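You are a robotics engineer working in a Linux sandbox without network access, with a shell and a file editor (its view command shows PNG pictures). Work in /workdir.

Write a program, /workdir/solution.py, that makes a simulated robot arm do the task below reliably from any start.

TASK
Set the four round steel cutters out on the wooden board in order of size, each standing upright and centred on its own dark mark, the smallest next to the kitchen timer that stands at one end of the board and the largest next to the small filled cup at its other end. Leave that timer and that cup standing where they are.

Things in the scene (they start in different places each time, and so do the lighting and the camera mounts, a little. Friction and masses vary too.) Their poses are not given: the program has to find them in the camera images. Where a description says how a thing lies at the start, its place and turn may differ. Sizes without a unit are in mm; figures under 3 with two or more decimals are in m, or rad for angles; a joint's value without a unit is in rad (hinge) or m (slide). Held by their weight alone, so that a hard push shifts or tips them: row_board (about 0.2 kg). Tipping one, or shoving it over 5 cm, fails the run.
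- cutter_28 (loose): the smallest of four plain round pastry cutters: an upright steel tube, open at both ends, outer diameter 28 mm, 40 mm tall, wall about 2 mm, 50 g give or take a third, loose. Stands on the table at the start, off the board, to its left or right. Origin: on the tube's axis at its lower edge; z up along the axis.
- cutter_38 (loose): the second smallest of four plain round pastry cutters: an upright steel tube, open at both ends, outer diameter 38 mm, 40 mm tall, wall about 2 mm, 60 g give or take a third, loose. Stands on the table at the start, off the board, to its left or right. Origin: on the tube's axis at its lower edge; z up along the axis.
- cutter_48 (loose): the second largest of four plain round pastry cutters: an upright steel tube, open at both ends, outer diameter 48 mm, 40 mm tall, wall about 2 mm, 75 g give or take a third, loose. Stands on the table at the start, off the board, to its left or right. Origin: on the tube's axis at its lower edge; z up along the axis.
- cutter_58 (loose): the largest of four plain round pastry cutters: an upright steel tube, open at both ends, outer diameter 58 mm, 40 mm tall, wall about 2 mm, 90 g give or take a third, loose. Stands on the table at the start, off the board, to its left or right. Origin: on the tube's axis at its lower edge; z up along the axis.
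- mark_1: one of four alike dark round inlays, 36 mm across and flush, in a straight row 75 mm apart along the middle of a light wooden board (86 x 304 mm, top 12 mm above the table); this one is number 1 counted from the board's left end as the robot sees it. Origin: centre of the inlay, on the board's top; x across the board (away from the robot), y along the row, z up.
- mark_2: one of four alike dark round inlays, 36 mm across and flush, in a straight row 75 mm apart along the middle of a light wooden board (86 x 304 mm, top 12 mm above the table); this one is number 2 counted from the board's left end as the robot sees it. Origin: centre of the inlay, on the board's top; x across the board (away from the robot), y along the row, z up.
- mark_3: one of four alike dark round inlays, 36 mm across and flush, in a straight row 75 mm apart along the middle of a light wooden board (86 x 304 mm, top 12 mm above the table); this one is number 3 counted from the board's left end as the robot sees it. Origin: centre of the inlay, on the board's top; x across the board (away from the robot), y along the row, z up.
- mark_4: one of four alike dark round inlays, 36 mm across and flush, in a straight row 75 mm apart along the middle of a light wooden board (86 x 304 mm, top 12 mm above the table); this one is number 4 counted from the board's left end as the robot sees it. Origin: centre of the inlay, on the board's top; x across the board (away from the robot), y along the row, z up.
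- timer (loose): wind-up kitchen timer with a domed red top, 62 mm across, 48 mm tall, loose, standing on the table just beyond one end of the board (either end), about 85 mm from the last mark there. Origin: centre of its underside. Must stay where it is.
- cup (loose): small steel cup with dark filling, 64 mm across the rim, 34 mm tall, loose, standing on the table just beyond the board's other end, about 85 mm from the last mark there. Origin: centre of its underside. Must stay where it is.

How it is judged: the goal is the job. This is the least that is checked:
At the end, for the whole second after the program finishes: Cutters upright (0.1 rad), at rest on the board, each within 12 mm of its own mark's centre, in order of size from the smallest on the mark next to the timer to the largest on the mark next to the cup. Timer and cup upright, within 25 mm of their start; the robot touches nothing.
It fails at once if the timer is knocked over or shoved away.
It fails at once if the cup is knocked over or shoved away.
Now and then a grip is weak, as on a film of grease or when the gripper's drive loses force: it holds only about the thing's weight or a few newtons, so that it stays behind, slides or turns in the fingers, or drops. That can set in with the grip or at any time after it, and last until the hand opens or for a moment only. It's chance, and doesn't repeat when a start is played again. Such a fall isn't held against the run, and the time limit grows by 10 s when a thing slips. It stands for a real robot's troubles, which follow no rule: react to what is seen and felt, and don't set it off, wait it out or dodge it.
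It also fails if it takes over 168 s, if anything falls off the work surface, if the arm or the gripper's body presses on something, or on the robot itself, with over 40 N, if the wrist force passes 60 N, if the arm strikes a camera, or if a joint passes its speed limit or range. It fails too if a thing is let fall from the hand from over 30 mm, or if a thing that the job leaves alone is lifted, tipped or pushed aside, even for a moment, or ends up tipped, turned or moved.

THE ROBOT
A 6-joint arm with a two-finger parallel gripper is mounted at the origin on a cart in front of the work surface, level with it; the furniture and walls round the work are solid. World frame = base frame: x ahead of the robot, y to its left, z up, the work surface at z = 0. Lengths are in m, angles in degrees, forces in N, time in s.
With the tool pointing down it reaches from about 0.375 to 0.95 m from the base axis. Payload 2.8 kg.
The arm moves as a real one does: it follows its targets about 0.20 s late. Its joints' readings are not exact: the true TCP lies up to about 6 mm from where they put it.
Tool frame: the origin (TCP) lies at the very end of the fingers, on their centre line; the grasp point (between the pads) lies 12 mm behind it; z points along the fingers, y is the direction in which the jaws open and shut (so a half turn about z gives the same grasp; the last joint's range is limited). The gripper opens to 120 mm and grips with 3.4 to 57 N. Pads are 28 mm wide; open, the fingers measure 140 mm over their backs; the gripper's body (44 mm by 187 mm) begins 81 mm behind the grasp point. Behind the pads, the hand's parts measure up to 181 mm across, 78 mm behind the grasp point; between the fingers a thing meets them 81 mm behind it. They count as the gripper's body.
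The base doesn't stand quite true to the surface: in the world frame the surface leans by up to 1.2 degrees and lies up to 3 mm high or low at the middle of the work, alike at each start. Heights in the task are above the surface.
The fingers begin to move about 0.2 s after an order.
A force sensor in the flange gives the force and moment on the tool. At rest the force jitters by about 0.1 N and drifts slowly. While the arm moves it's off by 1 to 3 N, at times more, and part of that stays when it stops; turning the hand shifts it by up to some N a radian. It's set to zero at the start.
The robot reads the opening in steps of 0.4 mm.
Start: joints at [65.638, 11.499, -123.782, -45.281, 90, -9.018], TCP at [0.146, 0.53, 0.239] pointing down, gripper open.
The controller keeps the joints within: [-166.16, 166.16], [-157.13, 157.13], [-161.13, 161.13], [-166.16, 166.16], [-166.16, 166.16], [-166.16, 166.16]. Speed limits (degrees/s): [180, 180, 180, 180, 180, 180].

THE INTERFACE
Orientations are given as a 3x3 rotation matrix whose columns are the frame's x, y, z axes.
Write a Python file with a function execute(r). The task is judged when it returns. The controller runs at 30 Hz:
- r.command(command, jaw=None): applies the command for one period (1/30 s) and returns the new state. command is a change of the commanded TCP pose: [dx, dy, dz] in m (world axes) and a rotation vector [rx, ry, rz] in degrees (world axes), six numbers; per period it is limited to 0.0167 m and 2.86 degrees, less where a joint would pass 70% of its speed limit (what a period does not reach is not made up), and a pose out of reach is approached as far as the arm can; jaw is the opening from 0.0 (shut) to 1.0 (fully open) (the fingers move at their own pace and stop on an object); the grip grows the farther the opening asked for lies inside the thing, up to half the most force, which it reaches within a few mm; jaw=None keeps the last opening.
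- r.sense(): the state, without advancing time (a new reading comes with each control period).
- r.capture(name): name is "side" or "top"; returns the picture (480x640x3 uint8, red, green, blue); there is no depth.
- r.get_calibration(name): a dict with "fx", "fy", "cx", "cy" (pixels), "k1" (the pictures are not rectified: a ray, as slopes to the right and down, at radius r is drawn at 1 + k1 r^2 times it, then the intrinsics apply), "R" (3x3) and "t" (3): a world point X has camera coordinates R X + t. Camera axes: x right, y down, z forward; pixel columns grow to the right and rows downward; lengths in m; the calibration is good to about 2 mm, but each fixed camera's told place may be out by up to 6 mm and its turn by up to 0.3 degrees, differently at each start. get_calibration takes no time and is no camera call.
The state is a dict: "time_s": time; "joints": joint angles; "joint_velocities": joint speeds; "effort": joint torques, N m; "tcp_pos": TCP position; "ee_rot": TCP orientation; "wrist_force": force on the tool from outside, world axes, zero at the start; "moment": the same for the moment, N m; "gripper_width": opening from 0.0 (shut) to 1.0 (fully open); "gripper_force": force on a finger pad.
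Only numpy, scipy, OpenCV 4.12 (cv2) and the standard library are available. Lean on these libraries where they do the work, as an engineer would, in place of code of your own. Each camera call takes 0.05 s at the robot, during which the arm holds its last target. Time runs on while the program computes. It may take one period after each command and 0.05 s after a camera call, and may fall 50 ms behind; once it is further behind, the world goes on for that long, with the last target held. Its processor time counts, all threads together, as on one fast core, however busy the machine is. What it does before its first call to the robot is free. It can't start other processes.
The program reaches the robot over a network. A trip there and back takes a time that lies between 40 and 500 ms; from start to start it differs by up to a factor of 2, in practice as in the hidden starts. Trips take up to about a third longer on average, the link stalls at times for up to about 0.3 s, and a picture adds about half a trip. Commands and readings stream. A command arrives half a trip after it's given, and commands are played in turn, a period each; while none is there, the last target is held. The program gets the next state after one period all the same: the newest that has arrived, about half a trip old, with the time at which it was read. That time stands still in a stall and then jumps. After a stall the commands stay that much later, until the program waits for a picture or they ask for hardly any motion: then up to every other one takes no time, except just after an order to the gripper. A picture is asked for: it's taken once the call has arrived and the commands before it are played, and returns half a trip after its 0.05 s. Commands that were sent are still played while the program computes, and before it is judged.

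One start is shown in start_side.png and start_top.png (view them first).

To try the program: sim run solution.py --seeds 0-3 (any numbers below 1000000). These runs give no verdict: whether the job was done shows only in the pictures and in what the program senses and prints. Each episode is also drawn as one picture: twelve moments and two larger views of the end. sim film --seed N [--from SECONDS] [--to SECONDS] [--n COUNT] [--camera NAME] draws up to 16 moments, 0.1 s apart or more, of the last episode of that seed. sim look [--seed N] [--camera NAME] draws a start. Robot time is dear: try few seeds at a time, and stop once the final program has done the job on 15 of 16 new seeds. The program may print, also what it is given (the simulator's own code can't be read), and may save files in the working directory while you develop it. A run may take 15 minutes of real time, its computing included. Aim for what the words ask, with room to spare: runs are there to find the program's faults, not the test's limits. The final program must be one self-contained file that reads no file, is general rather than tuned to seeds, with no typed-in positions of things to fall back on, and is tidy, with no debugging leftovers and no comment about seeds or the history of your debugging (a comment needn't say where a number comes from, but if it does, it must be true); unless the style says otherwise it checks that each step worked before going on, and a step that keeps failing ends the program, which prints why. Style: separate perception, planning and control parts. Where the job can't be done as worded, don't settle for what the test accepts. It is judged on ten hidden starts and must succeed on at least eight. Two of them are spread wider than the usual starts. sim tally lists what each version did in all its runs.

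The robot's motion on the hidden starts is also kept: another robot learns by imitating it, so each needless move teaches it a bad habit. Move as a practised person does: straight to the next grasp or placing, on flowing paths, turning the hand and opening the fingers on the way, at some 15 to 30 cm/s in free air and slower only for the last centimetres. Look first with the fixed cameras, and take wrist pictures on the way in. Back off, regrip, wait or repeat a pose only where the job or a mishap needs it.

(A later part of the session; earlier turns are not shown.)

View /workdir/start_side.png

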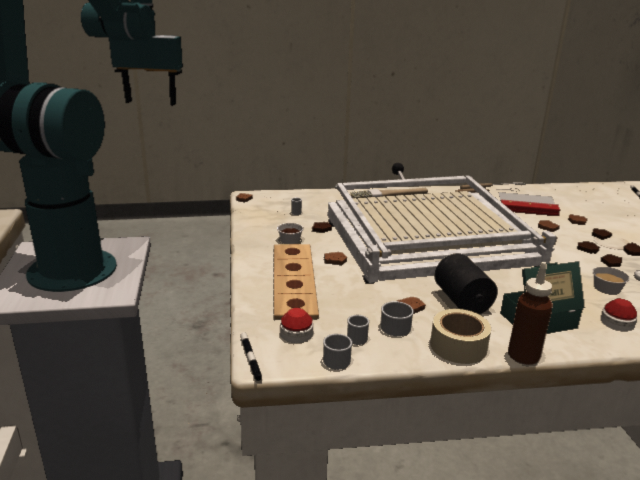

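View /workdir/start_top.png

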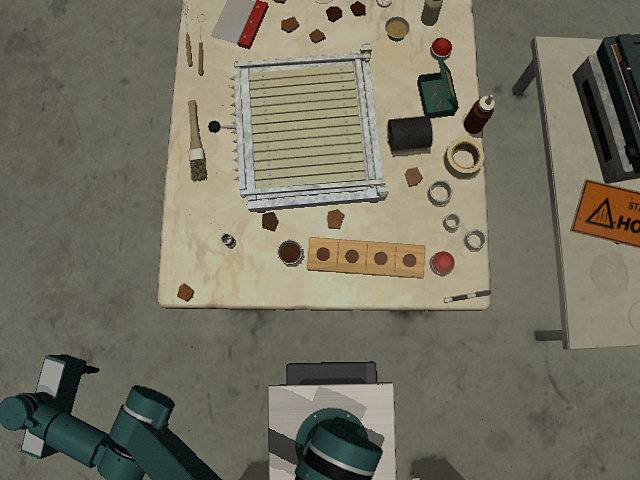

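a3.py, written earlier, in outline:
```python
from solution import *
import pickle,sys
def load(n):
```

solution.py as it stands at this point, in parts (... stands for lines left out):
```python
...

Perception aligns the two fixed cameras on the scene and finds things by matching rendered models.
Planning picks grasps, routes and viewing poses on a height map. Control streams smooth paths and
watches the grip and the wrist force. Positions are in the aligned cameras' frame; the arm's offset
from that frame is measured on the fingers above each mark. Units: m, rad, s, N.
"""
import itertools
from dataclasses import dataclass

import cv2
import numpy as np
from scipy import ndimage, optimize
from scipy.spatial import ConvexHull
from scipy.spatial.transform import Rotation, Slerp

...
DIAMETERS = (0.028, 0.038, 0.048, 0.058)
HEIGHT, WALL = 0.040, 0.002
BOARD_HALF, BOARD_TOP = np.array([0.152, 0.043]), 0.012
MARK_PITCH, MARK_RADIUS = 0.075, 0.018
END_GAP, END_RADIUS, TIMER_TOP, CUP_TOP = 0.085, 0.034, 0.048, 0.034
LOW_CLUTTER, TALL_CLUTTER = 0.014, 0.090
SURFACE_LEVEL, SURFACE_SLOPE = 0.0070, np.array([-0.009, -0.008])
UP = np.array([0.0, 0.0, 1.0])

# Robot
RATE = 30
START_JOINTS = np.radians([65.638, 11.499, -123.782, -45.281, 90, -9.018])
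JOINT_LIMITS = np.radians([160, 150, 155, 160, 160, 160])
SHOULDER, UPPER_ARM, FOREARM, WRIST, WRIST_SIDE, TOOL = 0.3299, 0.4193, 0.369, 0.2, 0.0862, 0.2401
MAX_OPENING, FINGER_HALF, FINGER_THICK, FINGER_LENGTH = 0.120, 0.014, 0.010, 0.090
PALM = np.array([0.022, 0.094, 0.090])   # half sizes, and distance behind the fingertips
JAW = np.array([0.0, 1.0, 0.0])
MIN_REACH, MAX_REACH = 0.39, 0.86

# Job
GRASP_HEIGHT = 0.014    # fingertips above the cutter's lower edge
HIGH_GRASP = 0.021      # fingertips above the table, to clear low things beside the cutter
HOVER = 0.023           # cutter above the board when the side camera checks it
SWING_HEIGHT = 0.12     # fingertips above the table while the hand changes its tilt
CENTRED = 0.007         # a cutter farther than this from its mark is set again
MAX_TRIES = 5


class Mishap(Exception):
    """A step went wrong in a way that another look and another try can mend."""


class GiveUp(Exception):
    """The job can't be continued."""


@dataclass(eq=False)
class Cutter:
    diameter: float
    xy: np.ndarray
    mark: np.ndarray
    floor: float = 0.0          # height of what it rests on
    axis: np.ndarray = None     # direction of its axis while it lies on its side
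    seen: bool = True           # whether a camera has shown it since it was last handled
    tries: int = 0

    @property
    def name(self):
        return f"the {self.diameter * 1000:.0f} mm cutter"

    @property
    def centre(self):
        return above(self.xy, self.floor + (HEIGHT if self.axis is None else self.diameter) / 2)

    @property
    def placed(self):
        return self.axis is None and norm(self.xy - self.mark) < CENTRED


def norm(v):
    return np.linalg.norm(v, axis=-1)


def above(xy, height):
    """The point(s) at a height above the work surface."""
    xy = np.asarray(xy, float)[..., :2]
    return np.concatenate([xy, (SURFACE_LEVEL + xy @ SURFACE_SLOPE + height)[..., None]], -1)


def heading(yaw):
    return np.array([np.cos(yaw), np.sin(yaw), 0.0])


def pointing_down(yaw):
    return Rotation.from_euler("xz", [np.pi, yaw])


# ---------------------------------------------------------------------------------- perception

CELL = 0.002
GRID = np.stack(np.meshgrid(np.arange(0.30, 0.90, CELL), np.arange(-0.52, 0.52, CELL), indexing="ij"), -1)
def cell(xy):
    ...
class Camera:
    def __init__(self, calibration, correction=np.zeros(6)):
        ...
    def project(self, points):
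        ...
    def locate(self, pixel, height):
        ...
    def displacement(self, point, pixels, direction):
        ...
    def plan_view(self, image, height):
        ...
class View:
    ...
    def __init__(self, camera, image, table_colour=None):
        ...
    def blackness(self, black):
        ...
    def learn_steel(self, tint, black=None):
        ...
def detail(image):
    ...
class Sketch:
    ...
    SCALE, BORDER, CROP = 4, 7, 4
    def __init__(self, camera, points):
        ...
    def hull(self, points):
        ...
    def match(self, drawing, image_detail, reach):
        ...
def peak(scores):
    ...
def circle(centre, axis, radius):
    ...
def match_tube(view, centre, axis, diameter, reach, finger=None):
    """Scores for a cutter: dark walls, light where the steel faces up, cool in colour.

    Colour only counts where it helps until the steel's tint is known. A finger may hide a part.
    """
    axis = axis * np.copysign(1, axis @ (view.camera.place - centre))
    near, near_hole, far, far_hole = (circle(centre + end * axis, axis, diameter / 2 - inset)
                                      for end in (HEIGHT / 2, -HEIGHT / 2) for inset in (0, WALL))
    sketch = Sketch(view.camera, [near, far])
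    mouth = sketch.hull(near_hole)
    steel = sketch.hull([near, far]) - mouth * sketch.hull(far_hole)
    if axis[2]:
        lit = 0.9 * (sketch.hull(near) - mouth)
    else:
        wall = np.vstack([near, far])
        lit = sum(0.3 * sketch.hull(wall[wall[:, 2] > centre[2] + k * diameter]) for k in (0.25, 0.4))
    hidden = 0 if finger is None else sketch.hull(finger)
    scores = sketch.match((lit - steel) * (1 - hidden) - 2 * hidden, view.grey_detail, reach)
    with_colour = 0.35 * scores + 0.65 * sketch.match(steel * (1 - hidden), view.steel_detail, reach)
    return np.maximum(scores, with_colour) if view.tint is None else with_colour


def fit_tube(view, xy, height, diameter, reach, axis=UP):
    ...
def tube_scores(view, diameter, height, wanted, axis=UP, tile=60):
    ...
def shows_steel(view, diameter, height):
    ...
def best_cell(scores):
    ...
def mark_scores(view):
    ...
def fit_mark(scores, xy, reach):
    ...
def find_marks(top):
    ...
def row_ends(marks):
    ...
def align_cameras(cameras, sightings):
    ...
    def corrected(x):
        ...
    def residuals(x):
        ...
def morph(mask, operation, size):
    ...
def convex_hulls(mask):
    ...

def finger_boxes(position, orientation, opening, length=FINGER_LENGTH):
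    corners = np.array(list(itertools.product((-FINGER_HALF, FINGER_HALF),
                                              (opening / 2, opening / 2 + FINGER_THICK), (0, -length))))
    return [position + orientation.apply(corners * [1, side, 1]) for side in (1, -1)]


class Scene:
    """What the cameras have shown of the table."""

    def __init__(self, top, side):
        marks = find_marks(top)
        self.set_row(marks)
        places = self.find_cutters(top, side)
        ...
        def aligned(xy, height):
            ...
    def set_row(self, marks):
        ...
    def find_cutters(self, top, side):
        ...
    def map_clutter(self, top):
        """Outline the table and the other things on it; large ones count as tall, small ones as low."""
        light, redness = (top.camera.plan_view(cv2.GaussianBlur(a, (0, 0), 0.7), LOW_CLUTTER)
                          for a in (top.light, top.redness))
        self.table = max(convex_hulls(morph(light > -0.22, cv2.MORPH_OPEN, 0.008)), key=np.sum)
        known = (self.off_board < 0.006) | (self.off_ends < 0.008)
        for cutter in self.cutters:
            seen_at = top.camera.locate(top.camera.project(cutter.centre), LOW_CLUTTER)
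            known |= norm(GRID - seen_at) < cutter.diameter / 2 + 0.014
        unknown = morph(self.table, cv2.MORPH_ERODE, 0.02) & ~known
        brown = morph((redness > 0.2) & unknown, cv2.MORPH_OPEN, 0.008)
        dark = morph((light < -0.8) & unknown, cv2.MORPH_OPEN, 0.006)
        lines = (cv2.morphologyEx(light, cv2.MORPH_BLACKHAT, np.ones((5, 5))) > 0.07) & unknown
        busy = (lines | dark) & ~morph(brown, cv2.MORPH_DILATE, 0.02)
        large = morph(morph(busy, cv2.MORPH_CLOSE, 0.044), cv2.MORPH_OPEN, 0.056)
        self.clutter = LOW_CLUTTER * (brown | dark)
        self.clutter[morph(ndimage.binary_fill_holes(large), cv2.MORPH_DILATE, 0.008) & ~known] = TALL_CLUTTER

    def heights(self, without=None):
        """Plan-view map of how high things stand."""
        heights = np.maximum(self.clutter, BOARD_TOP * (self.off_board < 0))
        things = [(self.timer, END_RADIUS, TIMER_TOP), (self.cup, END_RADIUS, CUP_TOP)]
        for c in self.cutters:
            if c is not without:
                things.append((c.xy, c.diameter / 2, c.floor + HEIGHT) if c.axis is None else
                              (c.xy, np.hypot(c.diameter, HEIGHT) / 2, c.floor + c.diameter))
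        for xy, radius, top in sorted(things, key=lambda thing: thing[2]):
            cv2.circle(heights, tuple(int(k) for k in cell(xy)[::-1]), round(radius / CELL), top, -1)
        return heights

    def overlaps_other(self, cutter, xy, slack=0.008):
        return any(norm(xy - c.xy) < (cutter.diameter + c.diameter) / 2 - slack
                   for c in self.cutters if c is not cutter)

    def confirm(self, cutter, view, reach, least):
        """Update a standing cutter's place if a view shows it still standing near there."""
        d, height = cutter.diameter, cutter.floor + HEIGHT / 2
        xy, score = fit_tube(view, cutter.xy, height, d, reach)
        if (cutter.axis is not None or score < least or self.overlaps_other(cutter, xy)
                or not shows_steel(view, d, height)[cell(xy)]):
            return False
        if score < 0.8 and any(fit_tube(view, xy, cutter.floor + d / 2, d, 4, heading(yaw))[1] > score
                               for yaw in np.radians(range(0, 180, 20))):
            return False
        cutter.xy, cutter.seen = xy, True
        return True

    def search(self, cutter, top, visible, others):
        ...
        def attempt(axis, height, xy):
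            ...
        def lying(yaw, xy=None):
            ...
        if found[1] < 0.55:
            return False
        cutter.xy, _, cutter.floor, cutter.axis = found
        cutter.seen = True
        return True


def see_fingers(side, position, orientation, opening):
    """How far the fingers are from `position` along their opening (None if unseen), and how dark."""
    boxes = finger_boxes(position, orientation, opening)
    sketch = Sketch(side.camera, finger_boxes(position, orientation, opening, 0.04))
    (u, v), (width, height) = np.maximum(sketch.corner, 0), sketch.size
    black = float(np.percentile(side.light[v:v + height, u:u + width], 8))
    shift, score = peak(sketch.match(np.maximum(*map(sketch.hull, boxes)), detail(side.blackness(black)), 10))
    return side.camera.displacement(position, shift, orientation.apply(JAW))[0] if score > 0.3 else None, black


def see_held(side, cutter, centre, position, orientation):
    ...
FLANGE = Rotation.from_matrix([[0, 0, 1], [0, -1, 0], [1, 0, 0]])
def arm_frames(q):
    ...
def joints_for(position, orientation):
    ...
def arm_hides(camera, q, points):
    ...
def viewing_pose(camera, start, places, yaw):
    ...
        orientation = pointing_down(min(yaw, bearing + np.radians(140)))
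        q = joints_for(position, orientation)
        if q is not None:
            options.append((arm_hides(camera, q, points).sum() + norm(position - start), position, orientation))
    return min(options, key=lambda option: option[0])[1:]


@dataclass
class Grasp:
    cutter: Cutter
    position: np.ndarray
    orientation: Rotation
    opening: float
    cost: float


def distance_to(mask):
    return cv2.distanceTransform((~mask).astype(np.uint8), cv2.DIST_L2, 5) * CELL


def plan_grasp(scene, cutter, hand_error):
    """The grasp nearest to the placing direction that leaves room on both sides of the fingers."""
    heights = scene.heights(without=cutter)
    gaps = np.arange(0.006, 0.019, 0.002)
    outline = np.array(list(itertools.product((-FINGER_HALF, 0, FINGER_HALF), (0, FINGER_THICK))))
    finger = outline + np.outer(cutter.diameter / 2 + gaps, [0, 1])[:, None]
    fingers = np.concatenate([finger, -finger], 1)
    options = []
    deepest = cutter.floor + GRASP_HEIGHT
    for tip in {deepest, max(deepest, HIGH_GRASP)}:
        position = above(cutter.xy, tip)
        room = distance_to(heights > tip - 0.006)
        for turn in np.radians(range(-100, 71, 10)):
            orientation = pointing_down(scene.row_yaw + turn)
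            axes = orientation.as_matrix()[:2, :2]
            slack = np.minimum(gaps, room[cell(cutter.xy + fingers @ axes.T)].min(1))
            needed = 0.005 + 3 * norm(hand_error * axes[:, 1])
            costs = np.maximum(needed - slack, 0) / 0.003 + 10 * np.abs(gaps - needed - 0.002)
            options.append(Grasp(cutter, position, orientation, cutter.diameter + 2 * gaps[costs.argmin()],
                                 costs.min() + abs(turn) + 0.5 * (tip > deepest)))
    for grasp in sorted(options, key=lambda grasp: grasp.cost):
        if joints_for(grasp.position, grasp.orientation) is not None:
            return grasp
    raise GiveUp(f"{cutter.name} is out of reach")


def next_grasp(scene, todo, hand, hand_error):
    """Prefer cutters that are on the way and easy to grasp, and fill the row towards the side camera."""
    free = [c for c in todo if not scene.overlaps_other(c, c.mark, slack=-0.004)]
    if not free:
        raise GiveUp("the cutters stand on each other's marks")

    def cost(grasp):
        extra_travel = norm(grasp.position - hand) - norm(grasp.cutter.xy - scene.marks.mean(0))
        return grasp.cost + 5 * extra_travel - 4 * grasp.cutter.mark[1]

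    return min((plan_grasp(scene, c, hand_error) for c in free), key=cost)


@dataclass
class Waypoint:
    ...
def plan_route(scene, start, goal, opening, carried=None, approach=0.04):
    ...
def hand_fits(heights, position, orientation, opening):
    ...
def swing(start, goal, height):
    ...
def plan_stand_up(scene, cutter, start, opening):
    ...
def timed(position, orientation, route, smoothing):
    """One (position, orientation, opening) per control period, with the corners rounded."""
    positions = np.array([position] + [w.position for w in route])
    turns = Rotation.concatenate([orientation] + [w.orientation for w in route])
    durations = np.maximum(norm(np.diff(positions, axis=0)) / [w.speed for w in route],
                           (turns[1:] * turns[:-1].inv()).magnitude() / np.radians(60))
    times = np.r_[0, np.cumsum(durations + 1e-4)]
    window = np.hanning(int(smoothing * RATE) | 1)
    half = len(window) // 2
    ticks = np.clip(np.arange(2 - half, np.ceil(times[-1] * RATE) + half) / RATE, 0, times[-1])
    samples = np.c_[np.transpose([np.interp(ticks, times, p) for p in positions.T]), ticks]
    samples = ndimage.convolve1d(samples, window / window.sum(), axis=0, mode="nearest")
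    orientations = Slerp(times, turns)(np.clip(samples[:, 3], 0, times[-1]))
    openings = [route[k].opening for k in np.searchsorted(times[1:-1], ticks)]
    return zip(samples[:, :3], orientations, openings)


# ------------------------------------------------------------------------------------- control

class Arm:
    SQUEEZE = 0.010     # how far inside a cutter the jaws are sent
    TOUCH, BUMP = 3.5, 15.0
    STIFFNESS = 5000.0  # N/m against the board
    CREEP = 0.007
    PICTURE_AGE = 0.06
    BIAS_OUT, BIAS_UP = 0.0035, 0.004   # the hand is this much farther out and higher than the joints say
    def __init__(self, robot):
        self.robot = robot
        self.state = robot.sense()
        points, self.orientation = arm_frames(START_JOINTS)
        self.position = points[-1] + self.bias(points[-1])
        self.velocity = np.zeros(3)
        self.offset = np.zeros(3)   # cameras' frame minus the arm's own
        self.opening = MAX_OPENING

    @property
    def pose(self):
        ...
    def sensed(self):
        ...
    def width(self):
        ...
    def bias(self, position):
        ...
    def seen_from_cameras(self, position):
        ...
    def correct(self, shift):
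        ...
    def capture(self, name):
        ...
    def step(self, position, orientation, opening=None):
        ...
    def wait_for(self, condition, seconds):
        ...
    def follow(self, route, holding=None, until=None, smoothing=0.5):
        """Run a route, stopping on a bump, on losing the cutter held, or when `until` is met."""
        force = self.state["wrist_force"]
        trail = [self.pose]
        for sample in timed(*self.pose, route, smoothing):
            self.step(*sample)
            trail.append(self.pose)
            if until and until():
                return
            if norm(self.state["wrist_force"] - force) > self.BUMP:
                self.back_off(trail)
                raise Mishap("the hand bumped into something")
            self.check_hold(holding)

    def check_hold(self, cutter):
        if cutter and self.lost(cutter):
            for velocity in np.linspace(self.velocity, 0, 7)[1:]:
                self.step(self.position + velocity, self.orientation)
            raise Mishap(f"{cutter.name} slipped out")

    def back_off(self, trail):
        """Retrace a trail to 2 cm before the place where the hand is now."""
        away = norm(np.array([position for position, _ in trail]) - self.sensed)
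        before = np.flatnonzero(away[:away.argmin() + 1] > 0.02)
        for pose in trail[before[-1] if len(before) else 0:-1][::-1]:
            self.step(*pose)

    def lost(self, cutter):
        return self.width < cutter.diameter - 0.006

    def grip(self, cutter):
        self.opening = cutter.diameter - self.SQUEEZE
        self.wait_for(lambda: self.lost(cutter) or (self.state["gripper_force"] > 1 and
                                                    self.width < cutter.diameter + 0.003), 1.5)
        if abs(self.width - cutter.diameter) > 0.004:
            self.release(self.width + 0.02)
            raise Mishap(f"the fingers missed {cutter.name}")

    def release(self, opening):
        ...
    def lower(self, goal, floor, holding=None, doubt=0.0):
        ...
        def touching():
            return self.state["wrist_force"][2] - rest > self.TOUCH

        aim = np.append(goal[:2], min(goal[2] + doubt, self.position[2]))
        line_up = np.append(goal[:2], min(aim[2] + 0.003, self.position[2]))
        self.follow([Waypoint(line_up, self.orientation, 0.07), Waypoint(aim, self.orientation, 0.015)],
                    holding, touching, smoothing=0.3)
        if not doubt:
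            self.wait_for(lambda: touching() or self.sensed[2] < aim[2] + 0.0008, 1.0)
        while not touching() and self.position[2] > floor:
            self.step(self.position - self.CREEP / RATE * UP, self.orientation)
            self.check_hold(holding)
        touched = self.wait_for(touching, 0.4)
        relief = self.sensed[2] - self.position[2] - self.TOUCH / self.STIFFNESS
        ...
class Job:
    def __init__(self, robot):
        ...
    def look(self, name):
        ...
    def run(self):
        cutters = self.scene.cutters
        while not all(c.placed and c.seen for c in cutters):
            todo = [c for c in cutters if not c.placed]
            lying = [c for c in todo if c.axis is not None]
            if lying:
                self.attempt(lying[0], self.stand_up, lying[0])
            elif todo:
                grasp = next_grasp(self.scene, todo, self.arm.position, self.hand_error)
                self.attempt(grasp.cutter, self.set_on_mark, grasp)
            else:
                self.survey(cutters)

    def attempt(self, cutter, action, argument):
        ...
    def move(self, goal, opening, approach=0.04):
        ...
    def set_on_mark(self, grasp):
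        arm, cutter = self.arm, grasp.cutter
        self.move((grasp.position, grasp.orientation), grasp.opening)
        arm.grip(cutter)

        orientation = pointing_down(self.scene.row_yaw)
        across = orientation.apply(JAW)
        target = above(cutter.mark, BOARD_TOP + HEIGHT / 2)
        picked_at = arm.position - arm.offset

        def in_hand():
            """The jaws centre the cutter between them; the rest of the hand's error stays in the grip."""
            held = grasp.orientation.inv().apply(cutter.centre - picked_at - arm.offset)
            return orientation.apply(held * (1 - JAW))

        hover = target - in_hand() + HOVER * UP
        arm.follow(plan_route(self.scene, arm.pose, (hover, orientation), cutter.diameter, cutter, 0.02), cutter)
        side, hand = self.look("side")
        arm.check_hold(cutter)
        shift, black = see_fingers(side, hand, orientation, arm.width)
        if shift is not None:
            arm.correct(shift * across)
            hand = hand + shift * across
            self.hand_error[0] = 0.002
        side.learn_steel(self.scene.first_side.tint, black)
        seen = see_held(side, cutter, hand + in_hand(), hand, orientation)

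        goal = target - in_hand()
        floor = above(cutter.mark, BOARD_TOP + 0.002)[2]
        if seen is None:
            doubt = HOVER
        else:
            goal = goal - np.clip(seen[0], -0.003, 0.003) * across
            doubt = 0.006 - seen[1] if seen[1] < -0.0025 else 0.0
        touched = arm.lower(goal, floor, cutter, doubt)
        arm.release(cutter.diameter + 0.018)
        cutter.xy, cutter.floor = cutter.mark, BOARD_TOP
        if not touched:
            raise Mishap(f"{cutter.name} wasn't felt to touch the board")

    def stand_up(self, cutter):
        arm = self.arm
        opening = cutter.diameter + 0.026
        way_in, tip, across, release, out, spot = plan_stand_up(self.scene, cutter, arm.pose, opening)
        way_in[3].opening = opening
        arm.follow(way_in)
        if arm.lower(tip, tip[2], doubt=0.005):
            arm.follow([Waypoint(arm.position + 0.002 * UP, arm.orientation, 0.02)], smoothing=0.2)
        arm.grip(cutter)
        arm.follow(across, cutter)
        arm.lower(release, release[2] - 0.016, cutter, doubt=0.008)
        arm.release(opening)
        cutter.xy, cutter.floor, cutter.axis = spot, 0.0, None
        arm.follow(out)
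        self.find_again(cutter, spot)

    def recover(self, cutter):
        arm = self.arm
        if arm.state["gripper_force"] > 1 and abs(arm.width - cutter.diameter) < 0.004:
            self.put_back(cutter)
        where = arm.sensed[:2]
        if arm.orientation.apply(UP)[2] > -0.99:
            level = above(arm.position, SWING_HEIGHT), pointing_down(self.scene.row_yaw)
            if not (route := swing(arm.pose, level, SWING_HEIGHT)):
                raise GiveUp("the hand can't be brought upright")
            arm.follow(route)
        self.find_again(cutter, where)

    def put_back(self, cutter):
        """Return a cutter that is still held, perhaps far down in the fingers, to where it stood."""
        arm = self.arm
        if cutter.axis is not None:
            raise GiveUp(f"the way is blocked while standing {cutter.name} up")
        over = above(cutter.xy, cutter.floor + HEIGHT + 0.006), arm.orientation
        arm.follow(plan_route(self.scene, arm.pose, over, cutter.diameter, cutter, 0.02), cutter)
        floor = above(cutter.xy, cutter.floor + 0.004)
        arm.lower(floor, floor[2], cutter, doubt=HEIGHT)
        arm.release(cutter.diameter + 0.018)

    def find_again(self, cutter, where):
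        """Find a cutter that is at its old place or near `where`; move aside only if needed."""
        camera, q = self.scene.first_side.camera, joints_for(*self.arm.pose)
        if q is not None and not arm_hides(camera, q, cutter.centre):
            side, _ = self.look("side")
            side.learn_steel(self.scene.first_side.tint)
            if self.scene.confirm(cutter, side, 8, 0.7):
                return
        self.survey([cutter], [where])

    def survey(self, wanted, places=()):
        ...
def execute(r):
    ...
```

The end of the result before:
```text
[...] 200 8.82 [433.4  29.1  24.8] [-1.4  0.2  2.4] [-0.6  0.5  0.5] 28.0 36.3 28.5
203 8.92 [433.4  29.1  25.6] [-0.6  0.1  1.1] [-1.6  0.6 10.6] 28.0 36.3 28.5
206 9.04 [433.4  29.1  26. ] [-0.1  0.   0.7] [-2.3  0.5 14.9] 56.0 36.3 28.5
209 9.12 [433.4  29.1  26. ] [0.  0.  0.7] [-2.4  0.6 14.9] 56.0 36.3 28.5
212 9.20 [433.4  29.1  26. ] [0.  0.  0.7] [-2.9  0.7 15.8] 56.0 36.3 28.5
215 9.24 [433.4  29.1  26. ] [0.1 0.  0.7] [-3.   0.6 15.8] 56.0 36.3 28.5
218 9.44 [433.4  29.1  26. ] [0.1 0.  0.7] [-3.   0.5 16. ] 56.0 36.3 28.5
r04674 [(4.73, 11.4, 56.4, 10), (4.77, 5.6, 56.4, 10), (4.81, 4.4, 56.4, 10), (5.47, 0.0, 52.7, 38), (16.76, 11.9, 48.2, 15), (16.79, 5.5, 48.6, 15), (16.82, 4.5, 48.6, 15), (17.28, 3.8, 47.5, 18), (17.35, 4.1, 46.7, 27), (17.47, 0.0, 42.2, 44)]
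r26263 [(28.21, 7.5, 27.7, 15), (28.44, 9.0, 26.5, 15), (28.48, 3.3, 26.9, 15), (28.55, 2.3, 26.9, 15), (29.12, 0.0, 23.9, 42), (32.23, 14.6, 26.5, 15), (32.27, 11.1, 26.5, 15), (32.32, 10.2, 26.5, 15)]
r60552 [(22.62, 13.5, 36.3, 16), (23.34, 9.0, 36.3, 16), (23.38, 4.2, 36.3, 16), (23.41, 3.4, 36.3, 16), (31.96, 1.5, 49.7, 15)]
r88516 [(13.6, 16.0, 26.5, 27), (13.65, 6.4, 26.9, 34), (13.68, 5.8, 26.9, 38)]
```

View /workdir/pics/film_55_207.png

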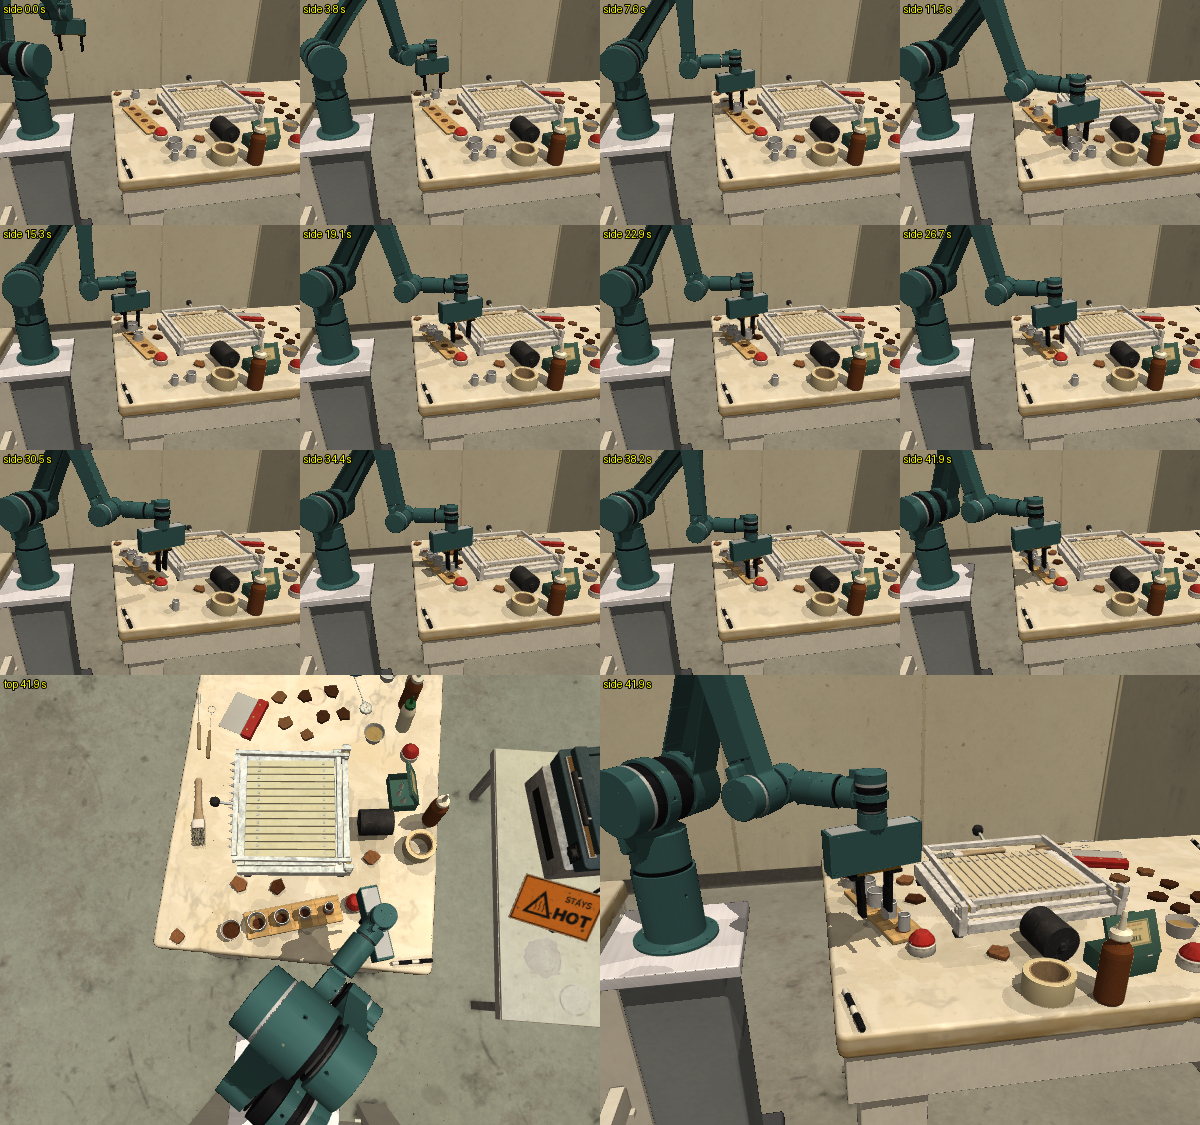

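```bash
cd /workdir; cat > e7.py <<'E'
exec(open('ed.py').read())
rep("    TOUCH, BUMP = 3.5, 15.0\n","    TOUCH, BUMP = 3.5, 15.0\n    FIRM = 20.0         # pad force of a sound grip\n")
rep("        self.opening = MAX_OPENING\n","        self.opening = MAX_OPENING\n        self.grip_faltered = False\n")
rep('''        if cutter and self.lost(cutter):
''','''        if cutter and self.weak():
            self.grip_faltered = True
        if cutter and self.lost(cutter):
''')
rep('''    def lost(self''','''    def weak(self):
        return self.state["gripper_force"] < self.FIRM

    def lost(self''')
rep('''        self.opening = cutter.diameter - self.SQUEEZE
''','''        self.opening, self.grip_faltered = cutter.diameter - self.SQUEEZE, False
''')
rep('''        self.wait_for(lambda: self.lost(cutter) or (self.state["gripper_force"] > 1 and
                                                    self.width < cutter.diameter + 0.003), 1.5)
''','''        self.wait_for(lambda: self.lost(cutter) or self.holds(cutter), 1.5)
''')
rep('''    def lost(self''','''    def holds(self, cutter):
        return self.state["gripper_force"] > 1 and abs(self.width - cutter.diameter) < 0.003

    def lost(self''')
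rep('''if arm.state["gripper_force"] > 1 and abs(arm.width - cutter.diameter) < 0.004:''','if arm.holds(cutter):')
rep('''            self.check_hold(holding)
        touched =''','''            self.check_hold(holding)
            if holding and self.weak() and self.sensed[2] < goal[2] - 0.001:
                return True     # a weak grip passes no push: the cutter is down and slides up the pads
        touched =''')
rep('''            doubt = 0.006 - seen[1] if seen[1] < -0.0025 else 0.0
''','''            slid = max(-seen[1], 0)
            doubt = slid + 0.005 if slid > 0.0015 or (arm.grip_faltered and not arm.weak()) else 0.0
''')
open('solution.py','w').write(s)
E
python3 e7.py
cat > drop_tail.py <<'E'

_som=Job.set_on_mark
def _drop(self,g):
    arm,sc,c=self.arm,self.scene,g.cutter
    if c.tries>1:return _som(self,g)
    self.move((g.position,g.orientation),g.opening);arm.grip(c)
    R=pointing_down(sc.row_yaw);ac=R.apply(JAW)[:2];k=sum(o.placed for o in sc.cutters)
    rng=np.random.default_rng(int(c.xy[0]*1e4))
    spot=c.mark+ac*rng.choice([.046,.040,.05,.02])*(1 if sc.marks[:,0].mean()<.47 else -1)+rng.normal(0,.003,2)
    arm.follow(plan_route(sc,arm.pose,(above(spot,.012+.014+.014),R),c.diameter,c,.02),c);arm.wait_for(lambda:False,.3)
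    arm.release(c.diameter+.05);arm.wait_for(lambda:False,.3);print('dropped',c.name,'at',spot*1e3,'mark',c.mark*1e3)
    raise Mishap('test drop')
Job.set_on_mark=_drop
_fa=Job.find_again
def _f(self,c,w):
    _fa(self,c,w);print('found',c.name,c.xy*1e3,c.floor,c.axis,'t',self.arm.state['time_s'])
Job.find_again=_f
E
cat solution.py rec_tail.py drop_tail.py > drop.py; sim run drop.py --seeds 201,203,204 | grep -v see_fingers
```

```text
seed 201: ran (39.53 s, 2.01 s of it while the program computed)
  peaks (forces smoothed over 0.04 s; joint_speed as a share of its limit): {'wrist_N': 11.89, 'joint_speed': 0.35}
  printed:
    dropped the 38 mm cutter at [481.63514133  31.6370096 ] mark [440.65749495  29.48254318]
    8.3 s: test drop
    found the 38 mm cutter [509.39451649  33.15379926] 0.0 [0.9945219  0.10452846 0.        ] t 9.7667
       lower None t 14.4 False doubt 5.0 n 47 dz 1.1 F -0.0
       lower ('the 38 mm cutter', array([509.,  33.]), array([441.,  29.])) t 21.4 True doubt 8.0 n 75 dz 0.8 F 5.4
    found the 38 mm cutter [542.82740814 105.73671447] 0.0 None t 24.775
    dropped the 48 mm cutter at [474.95785916 107.53568735] mark [438.38721163 104.79564946]
    31.8 s: test drop
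    Stopped: the 48 mm cutter can't be found.
    r10549
seed 203: ran (15.56 s, 1.85 s of it while the program computed)
  peaks (forces smoothed over 0.04 s; joint_speed as a share of its limit): {'wrist_N': 2.73, 'joint_speed': 0.2}
  printed:
    dropped the 58 mm cutter at [ 468.12165834 -133.753201  ] mark [ 419.26355091 -121.03720115]
    8.6 s: test drop
    Stopped: the 58 mm cutter can't be found.
    r22414
seed 204: ran (81.59 s, 2.35 s of it while the program computed)
  peaks (forces smoothed over 0.04 s; joint_speed as a share of its limit): {'wrist_N': 21.06, 'joint_speed': 0.45}
  printed:
    dropped the 38 mm cutter at [461.9714663  126.56506491] mark [483.38362593 120.47100745]
    7.7 s: test drop
    found the 38 mm cutter [471.5375951  122.06422778] 0.012 None t 9.55
       see_held [-0.   1.1]
       lower ('the 38 mm cutter', array([472., 122.]), array([483., 120.])) t 14.3 True doubt 0.0 n 30 dz 3.4 F 14.2
    dropped the 28 mm cutter at [454.15434379 198.67124985] mark [490.46536824 194.98238021]
    22.3 s: test drop
    found the 28 mm cutter [406.84508728 203.68409908] 0.0 [ 0.9945219  -0.10452846  0.        ] t 24.0833
       lower None t 28.8 False doubt 5.0 n 47 dz 0.2 F 0.0
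       lower ('the 28 mm cutter', array([407., 204.]), array([490., 195.])) t 34.4 True doubt 8.0 n 59 dz 3.7 F 6.9
    found the 28 mm cutter [420.25268864 277.28315013] 0.0 None t 38.35
       see_held [-0.  -1.1]
       lower ('the 28 mm cutter', array([420., 277.]), array([490., 195.])) t 43.3 True doubt 0.0 n 40 dz 0.7 F 5.1
    dropped the 48 mm cutter at [428.6440546   50.10828028] mark [476.34759579  46.06566138]
    50.8 s: test drop
    found the 48 mm cutter [421.33626992  52.90969251] 0.0 None t 52.5833
    dropped the 58 mm cutter at [417.27184849 -27.38422324] mark [469.33386076 -28.58048822]
    60.0 s: test drop
    found the 58 mm cutter [409.11738812 -24.60414032] 0.0 None t 61.7667
    65.2 s: the fingers missed the 48 mm cutter
    found the 48 mm cutter [423.18032155  52.40336437] 0.0 None t 66.6333
    69.9 s: the fingers missed the 48 mm cutter
    found the 48 mm cutter [425.2161028   52.18622257] 0.0 None t 71.375
    74.7 s: the fingers missed the 48 mm cutter
    found the 48 mm cutter [363.98093902  64.26378034] 0.0 [6.123234e-17 1.000000e+00 0.000000e+00] t 76.1333
       lower None t 78.5 True doubt 5.0 n 9 dz 13.8 F 1.4
    79.9 s: the fingers missed the 48 mm cutter
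    Stopped: the hand can't be brought upright.
    r22596
seed 201 drawn, picture: /workdir/pics/film_58_201.png
seed 203 drawn, picture: /workdir/pics/film_58_203.png
seed 204 drawn, picture: /workdir/pics/film_58_204.png
3 run
```

```bash
cd /workdir; cat > t8.py <<'E'
from a3 import *
rows=[]
for n,xy,ks in(('r10549',[.475,.107],None),('r22414',[.468,-.133],None),('r22596',[.42,.05],None)):
    d=load(n);p=d['pics'];T,S=(Camera(d['cal'][c]) for c in('top','side'));t=[]
    for nn,im,st,k in p[-6:]:
        cam=T if nn=='top' else S
        a=cv2.resize(cv2.getRectSubPix(im,(71,71),tuple(np.round(cam.project(above(xy,.02))))),None,fx=4,fy=4,interpolation=cv2.INTER_CUBIC);cv2.putText(a,'%.1f'%st['time_s'],(5,15),0,.5,(0,0,255));t.append(a)
    rows.append(np.hstack(t+[t[0]*0]*(6-len(t))))
cv2.imwrite('m.png',np.vstack(rows)[...,::-1])
d=load('r22596');i=[k for k,l in enumerate(d['log']) if 63.6<l[0]['time_s']<65.3];show(d,i[::2])
E
python3 t8.py
```

View /workdir/m.png

```text
1700 63.62 [415.4  52.7  19.8] [0.3 0.7 0.8] [0.4 0.4 1.3] 38.0 75.9 0.0
1702 63.69 [415.4  52.7  19.8] [0.3 0.4 0.6] [0.2 0.4 1. ] 38.0 74.0 0.0
1704 63.80 [415.4  52.7  19.8] [-0.   0.2  0.2] [-0.7  0.6  1.7] 38.0 56.1 26.0
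1706 63.87 [415.4  52.7  19.8] [-0.   0.2  0.2] [-0.9  0.4  1.9] 38.0 56.1 26.1
1708 63.95 [415.4  52.7  19.8] [0.  0.2 0.2] [-1.2  0.7  1.5] 38.0 56.1 26.0
1710 64.00 [415.4  52.7  19.8] [0.  0.2 0.2] [-1.5  0.7  2. ] 38.0 56.1 26.0
1712 64.07 [415.4  52.7  19.8] [0.1 0.2 0.2] [-1.6  0.6  2. ] 38.0 56.1 26.1
1714 64.15 [415.4  52.7  19.8] [0.  0.1 0.1] [-1.2  0.9  2.2] 38.0 56.1 26.1
1716 64.21 [415.4  52.7  19.8] [0.  0.1 0.1] [-1.4  1.1  2.1] 38.0 56.1 26.1
1718 64.28 [415.4  52.7  19.8] [0.  0.1 0.1] [-1.4  1.4  2.3] 38.0 56.1 26.1
1720 64.34 [415.4  52.7  19.8] [0.1 0.1 0.1] [-1.3  1.5  2.1] 38.0 56.1 26.1
1722 64.42 [415.4  52.7  19.8] [0.  0.1 0.1] [-1.3  1.4  2. ] 38.0 56.1 26.1
1724 64.47 [415.4  52.7  19.8] [0.  0.1 0.1] [-1.3  1.4  2.1] 38.0 56.1 26.1
1726 64.53 [415.4  52.7  19.8] [0.  0.1 0.1] [-1.4  1.4  2.2] 38.0 56.1 26.1
1728 64.59 [415.4  52.7  19.8] [0.  0.1 0.1] [-1.3  1.1  2.4] 38.0 56.1 26.1
1730 64.66 [415.4  52.7  19.8] [0.  0.1 0.1] [-1.2  1.2  2.3] 38.0 56.1 26.1
1732 64.74 [415.4  52.7  19.8] [0.  0.1 0.1] [-1.4  1.1  2.3] 76.1 56.1 26.1
1734 64.80 [415.4  52.7  19.8] [0.  0.1 0.1] [-1.7  1.3  2.5] 76.1 56.1 26.1
1736 64.88 [415.4  52.7  19.8] [0.  0.1 0.1] [-1.1  0.8  2.4] 76.1 56.1 26.1
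1738 64.94 [415.4  52.7  19.8] [0.  0.1 0.1] [-1.4  1.3  2.2] 76.1 56.1 26.1
1740 64.97 [415.4  52.7  19.8] [0.  0.1 0.1] [-1.4  1.   2.3] 76.1 56.1 26.1
1742 65.03 [415.4  52.7  19.8] [0.  0.  0.1] [-1.1  1.   2.6] 76.1 56.1 26.1
1744 65.13 [415.4  52.7  19.8] [0.  0.  0.1] [-1.1  1.1  2. ] 76.1 56.4 8.9
1746 65.17 [415.4  52.7  19.8] [ 0.1 -0.4  0.1] [-0.   0.   0.3] 76.1 62.4 0.0
1748 65.28 [415.4  52.7  20. ] [ 0.1 -0.6 -0.2] [ 0.6 -0.   0.6] 76.1 74.8 0.0
```

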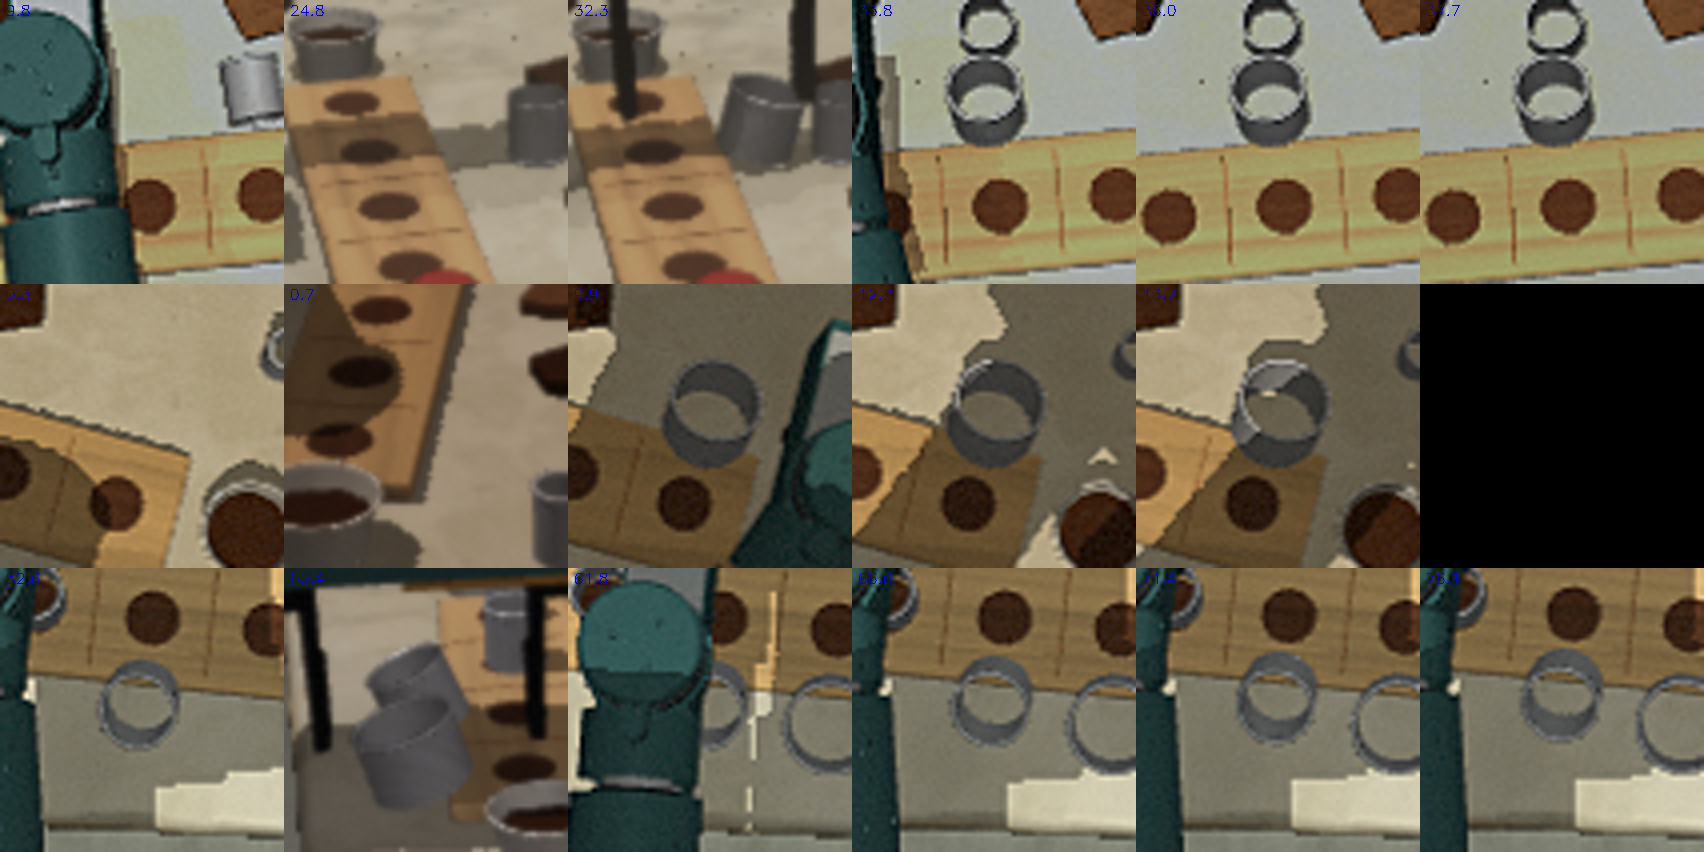

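```bash
cd /workdir; cat > e8.py <<'E'
exec(open('ed.py').read())
def between(a,b,new):
    global s
    i=s.index(a);j=s.index(b,i);s=s[:i]+new+s[j:]
between('@dataclass(eq=False)','def norm','''@dataclass(eq=False)
class Cutter:
    diameter: float
    xy: np.ndarray
    mark: np.ndarray
    floor: float = 0.0          # height of what it rests on
    tilt: float = 0.0           # 0 while upright, a right angle while it lies on its side
    yaw: float = 0.0            # where it tilts to
    seen: bool = True           # whether a camera has shown it since it was last handled
    tries: int = 0

    @property
    def name(self):
        return f"the {self.diameter * 1000:.0f} mm cutter"

    @property
    def axis(self):
        return np.sin(self.tilt) * heading(self.yaw) + np.cos(self.tilt) * UP

    @property
    def height(self):
        """Height of its centre above the table."""
        return self.floor + (HEIGHT * np.cos(self.tilt) + self.diameter * np.sin(self.tilt)) / 2

    @property
    def centre(self):
        return above(self.xy, self.height)

    @property
    def lying(self):
        return self.tilt == LYING

    @property
    def placed(self):
        return not self.tilt and norm(self.xy - self.mark) < CENTRED


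''')
rep("UP = np.array([0.0, 0.0, 1.0])\n","UP = np.array([0.0, 0.0, 1.0])\nLYING = np.pi / 2\n")
rep("import dataclass\n","import dataclass, replace\n")
rep("    if axis[2]:\n","    if abs(axis[2]) > 0.5:\n")
rep('''                things.append((c.xy, c.diameter / 2, c.floor + HEIGHT) if c.axis is None else
                              (c.xy, np.hypot(c.diameter, HEIGHT) / 2, c.floor + c.diameter))
''','''                things.append((c.xy, np.hypot(c.diameter, HEIGHT * np.sin(c.tilt)) / 2, 2 * c.height - c.floor))
''')
rep("        heights = np.maximum(self.clutter, BOARD_TOP * (self.off_board < 0))\n","        heights = self.ground.copy()\n")
rep('''& ~known] = TALL_CLUTTER
''','''& ~known] = TALL_CLUTTER
        self.ground = np.maximum(self.clutter, BOARD_TOP * (self.off_board < 0))
        self.ground_low = cv2.erode(self.ground, np.ones((5, 5)))
        self.ground_high = cv2.dilate(self.ground, np.ones((5, 5)))
''')
between('    def confirm(','def see_fingers','''    def can_rest(self, cutter):
        """Whether a cutter could stand so: clear of the ground, and propped up if it leans."""
        if cutter.lying:
            return True
        base = circle(cutter.centre - HEIGHT / 2 * cutter.axis, cutter.axis, cutter.diameter / 2)
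        level = base[:, 2] - above(base, 0)[:, 2]
        propped = (level > cutter.floor + 0.005) & (level < self.ground_high[cell(base)] + 0.004)
        return (level > self.ground_low[cell(base)] - 0.005).all() and (propped.any() or not cutter.tilt)

    def fit_pose(self, view, cutter, xy, tilt, yaw, reach=3):
        """Score and pose of a cutter with a given tilt near xy; poses that can't be lose points."""
        on_board = self.off_board[cell(xy)] < 0 and tilt in (0, LYING)
        guess = replace(cutter, floor=BOARD_TOP * on_board, tilt=tilt, yaw=yaw)
        guess.xy, score = fit_tube(view, xy, guess.height, guess.diameter, reach, guess.axis)
        return score - 0.25 * (not self.can_rest(guess)), guess

    def confirm(self, cutter, view, reach, least):
        """Update a standing cutter's place if a view shows it still standing near there."""
        score, guess = self.fit_pose(view, cutter, cutter.xy, 0.0, 0.0, reach)
        if (cutter.tilt or score < least or self.overlaps_other(cutter, guess.xy)
                or not shows_steel(view, guess.diameter, guess.height)[cell(guess.xy)]):
            return False
        if score < 0.8 and any(self.fit_pose(view, cutter, guess.xy, *pose, 4)[0] > score for pose in POSES[1:]):
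            return False
        cutter.xy, cutter.floor, cutter.seen = guess.xy, guess.floor, True
        return True

    def search(self, cutter, top, visible, others):
        """Look for a stray cutter, standing, leaning or lying, where the top view has changed."""
        change = top.camera.plan_view(np.abs(self.first_top.light - top.light) + np.abs(self.first_top.warmth - top.warmth),
                                      HEIGHT / 2)
        wanted = morph(morph(change > 0.2, cv2.MORPH_OPEN, 0.004), cv2.MORPH_DILATE, cutter.diameter)
        wanted |= norm(GRID - cutter.xy) < 0.02
        wanted &= visible & self.table & (self.off_ends > 0) & ~morph(self.clutter > 0, cv2.MORPH_ERODE, 0.016)
        wanted &= shows_steel(top, cutter.diameter, HEIGHT / 2)
        for c in others:
            wanted &= norm(GRID - c.xy) > c.diameter / 2 + 0.008
        if not wanted.any():
            return False

        def anywhere(tilt, yaw):
            guess = replace(cutter, floor=0.0, tilt=tilt, yaw=yaw)
            scores = tube_scores(top, guess.diameter, guess.height, wanted, guess.axis)
            return self.fit_pose(top, cutter, best_cell(scores), tilt, yaw)

        def refined(fit):
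            for step in np.radians([12, 8, 4]) if fit[1].tilt else ():
                guess = fit[1]
                tilts = [LYING] if guess.lying else np.clip(guess.tilt + step / 2 * np.arange(-1, 2), 0.15, 0.7)
                fit = max((self.fit_pose(top, cutter, guess.xy, tilt, guess.yaw + turn)
                           for tilt in tilts for turn in (-step, 0, step)), key=itemgetter(0))
            return fit

        score, found = anywhere(*POSES[0])
        if score < 0.85:
            fits = sorted((anywhere(*pose) for pose in POSES[1:]), key=itemgetter(0))
            score, found = max([(score + 0.03, found), *map(refined, fits[-4:])], key=itemgetter(0))
        if score < 0.58:
            return False
        cutter.xy, cutter.floor, cutter.tilt, cutter.yaw = found.xy, found.floor, found.tilt, found.yaw
        cutter.seen = True
        return True


''')
rep("import dataclass, replace\n","import dataclass, replace\nfrom operator import itemgetter\n")
rep('''class Scene:''','''POSES = [(0.0, 0.0)]    # (tilt, yaw) to try for a cutter: upright, leaning, lying
POSES += [(np.radians(20), yaw) for yaw in np.radians(range(0, 360, 45))]
POSES += [(LYING, yaw) for yaw in np.radians(range(0, 180, 18))]


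class Scene:''')
between('def plan_grasp','def next_grasp','''def plan_grasp(scene, cutter, hand_error):
    """The grasp nearest to the placing direction that leaves room on both sides of the fingers.

    A leaning cutter is taken along its axis, by the two sides that are still vertical.
    """
    heights = scene.heights(without=cutter)
    gaps = np.arange(0.006, 0.019, 0.002)
    outline = np.array(list(itertools.product((-FINGER_HALF, 0, FINGER_HALF), (0, FINGER_THICK))))
    finger = outline + np.outer(cutter.diameter / 2 + gaps, [0, 1])[:, None]
    fingers = np.concatenate([finger, -finger], 1)
    lean = Rotation.from_rotvec(cutter.tilt * heading(cutter.yaw + np.pi / 2))
    turns = np.radians(range(-120, 71, 10))
    if cutter.tilt:
        turns = turns[np.abs(np.sin(scene.row_yaw + turns - cutter.yaw)) < 0.3]
    options = []
    for depth in GRASP_HEIGHT, HIGH_GRASP:
        position = cutter.centre + (depth - HEIGHT / 2) * cutter.axis
        room = distance_to(above(GRID, heights)[..., 2] > position[2] - 0.006)
        for turn in turns:
            orientation = lean * pointing_down(scene.row_yaw + turn)
            axes = orientation.as_matrix()[:2, :2]
            slack = np.minimum(gaps, room[cell(position[:2] + fingers @ axes.T)].min(1))
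            needed = 0.005 + 3 * norm(hand_error * axes[:, 1])
            costs = np.maximum(needed - slack, 0) / 0.003 + 10 * np.abs(gaps - needed - 0.002)
            options.append((turn, Grasp(cutter, position, orientation, cutter.diameter + 2 * gaps[costs.argmin()],
                                        costs.min() + abs(turn) + 0.5 * (depth == HIGH_GRASP))))
    for turn, grasp in sorted(options, key=lambda option: option[1].cost):
        q = joints_for(grasp.position, grasp.orientation)
        if q is not None and abs(q[0] - scene.row_yaw - turn) < np.pi and (
                not cutter.tilt or hand_fits(heights, grasp.position, grasp.orientation, grasp.opening)):
            return grasp
    return None


''')
between('    free = [c for c in todo','@dataclass\nclass Waypoint','''    free = [c for c in todo if not scene.overlaps_other(c, c.mark, slack=-0.004)]
    grasps = [grasp for c in free if (grasp := plan_grasp(scene, c, hand_error))]
    if not grasps:
        raise GiveUp("no cutter that is left has both a free mark and a grasp within reach")

    def cost(grasp):
        extra_travel = norm(grasp.position - hand) - norm(grasp.cutter.xy - scene.marks.mean(0))
        return grasp.cost + 5 * extra_travel - 4 * grasp.cutter.mark[1] - 3 * (0 < grasp.cutter.tries < 3)

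    return min(grasps, key=cost)


''')
rep('"""Prefer cutters that are on the way and easy to grasp, and fill the row towards the side camera."""','"""Prefer a cutter that was dropped, is on the way or is easy to grasp; fill the row left to right."""')
rep("# fingertips above the table, to clear low things beside the cutter","# the same, where low things lie beside the cutter")
rep("if c.axis is not None]","if c.lying]")
rep("cutter.xy, cutter.floor, cutter.axis = spot, 0.0, None","cutter.xy, cutter.floor, cutter.tilt = spot, 0.0, 0.0")
rep("        cutter.xy, cutter.floor = cutter.mark, BOARD_TOP\n","        cutter.xy, cutter.floor, cutter.tilt = cutter.mark, BOARD_TOP, 0.0\n")
rep('''        if cutter.axis is not None:
            raise GiveUp(f"the way is blocked while standing {cutter.name} up")''','''        if cutter.tilt:
            raise GiveUp(f"the way is blocked while righting {cutter.name}")''')
rep('''            level = above(arm.position, SWING_HEIGHT), pointing_down(self.scene.row_yaw)
''','''            xy = arm.position[:2] * max(1, (MIN_REACH + 0.03) / norm(arm.position[:2]))
            level = above(xy, SWING_HEIGHT), pointing_down(self.scene.row_yaw)
''')
rep("        if q is not None and not arm_hides(camera, q, cutter.centre):","        if not cutter.tilt and q is not None and not arm_hides(camera, q, cutter.centre):")
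rep("        if seen is None:\n            doubt = HOVER","        if seen is None:\n            doubt = HOVER")
rep("if slid > 0.0015 or (arm.grip_faltered and not arm.weak()) else 0.0","if slid > 0.0015 or cutter.tilt or (arm.grip_faltered and not arm.weak()) else 0.0")
open('solution.py','w').write(s)
E
python3 e8.py; sed -i 's/c.floor,c.axis,/c.floor,np.degrees([c.tilt,c.yaw]),/' drop_tail.py
cat > t9.py <<'E'
from a3 import *
import time
for n,ci,t0_ in(('r10549',2,32),('r10549',1,9),('r22414',3,9),('r22596',2,52),('r22596',3,61),('r22596',0,23),('r09063',0,17),('r03892',3,15)):
    d=load(n);p=d['pics'];T,S=View(Camera(d['cal']['top']),p[0][1]),View(Camera(d['cal']['side']),p[1][1]);sc=Scene(T,S);c=sc.cutters[ci];x0=c.xy
    for nn,im,st,k in [q for q in p[2:] if q[0]=='top' and q[2]['time_s']>t0_][:3 if ci>1 and n!='r03892' else 1]:
        v=View(T.camera,im,T.table_colour);t0=time.process_time()
        hidden = arm_hides(T.camera, np.radians(st["joints"]), above(GRID[::4, ::4], HEIGHT / 2));vis=cv2.resize(hidden.astype(np.uint8), GRID.shape[1::-1]) == 0
        ok=sc.search(c,v,vis,[o for o in sc.cutters if o is not c]);t1=time.process_time()-t0;g=None if c.lying else plan_grasp(sc,c,np.array([.002,.004]))
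        print(n,c.name,st['time_s'],ok,c.xy*1e3,np.degrees([c.tilt,c.yaw]),'row %.0f'%np.degrees(sc.row_yaw),'%.2f'%fit_tube(v,c.xy,c.height,c.diameter,3,c.axis)[1],'%.2fs'%t1,g and round(g.cost,1))
E
OMP_NUM_THREADS=1 python3 t9.py
```

```text
r10549 the 48 mm cutter 33.775 True [504.9 109.8] [16.  4.] row 92 0.74 1.53s 1.4
r10549 the 48 mm cutter 35.95 True [504.8 109.8] [16.  4.] row 92 0.73 1.67s 1.4
r10549 the 48 mm cutter 37.6917 True [504.8 109.8] [16.  4.] row 92 0.73 1.68s 1.4
r10549 the 38 mm cutter 9.7667 True [509.4  33.2] [90.  6.] row 92 0.84 1.48s None
r22414 the 58 mm cutter 9.9333 True [ 475.4 -138.7] [18. -8.] row 75 0.86 1.67s 1.2
r22414 the 58 mm cutter 12.1583 True [ 475.3 -138.8] [ 18. -12.] row 75 0.85 1.75s 1.2
r22414 the 58 mm cutter 13.7083 True [ 475.2 -138.7] [ 18. -12.] row 75 0.77 1.72s 1.2
r22596 the 48 mm cutter 52.5833 True [419.   52.5] [ 22. 176.] row 85 0.88 1.42s None
r22596 the 48 mm cutter 61.7667 False [419.   52.5] [ 22. 176.] row 85 0.48 1.31s None
r22596 the 48 mm cutter 66.6333 True [421.  52.] [ 24. 172.] row 85 0.88 1.47s None
r22596 the 58 mm cutter 61.7667 True [407.3 -24.4] [ 16. 172.] row 85 0.81 1.59s None
r22596 the 58 mm cutter 66.6333 True [407.4 -24.3] [ 16. 176.] row 85 0.83 1.68s None
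r22596 the 58 mm cutter 71.375 True [407.7 -24.5] [ 16. 176.] row 85 0.83 1.62s None
r22596 the 28 mm cutter 24.0833 True [406.8 203.7] [ 90. 174.] row 85 0.85 1.25s None
r09063 the 28 mm cutter 17.2917 True [548.8 294.3] [90. 56.] row 92 0.93 1.01s None
r03892 the 58 mm cutter 17.1833 True [537.  325.4] [90. -4.] row 93 0.81 1.13s None
```

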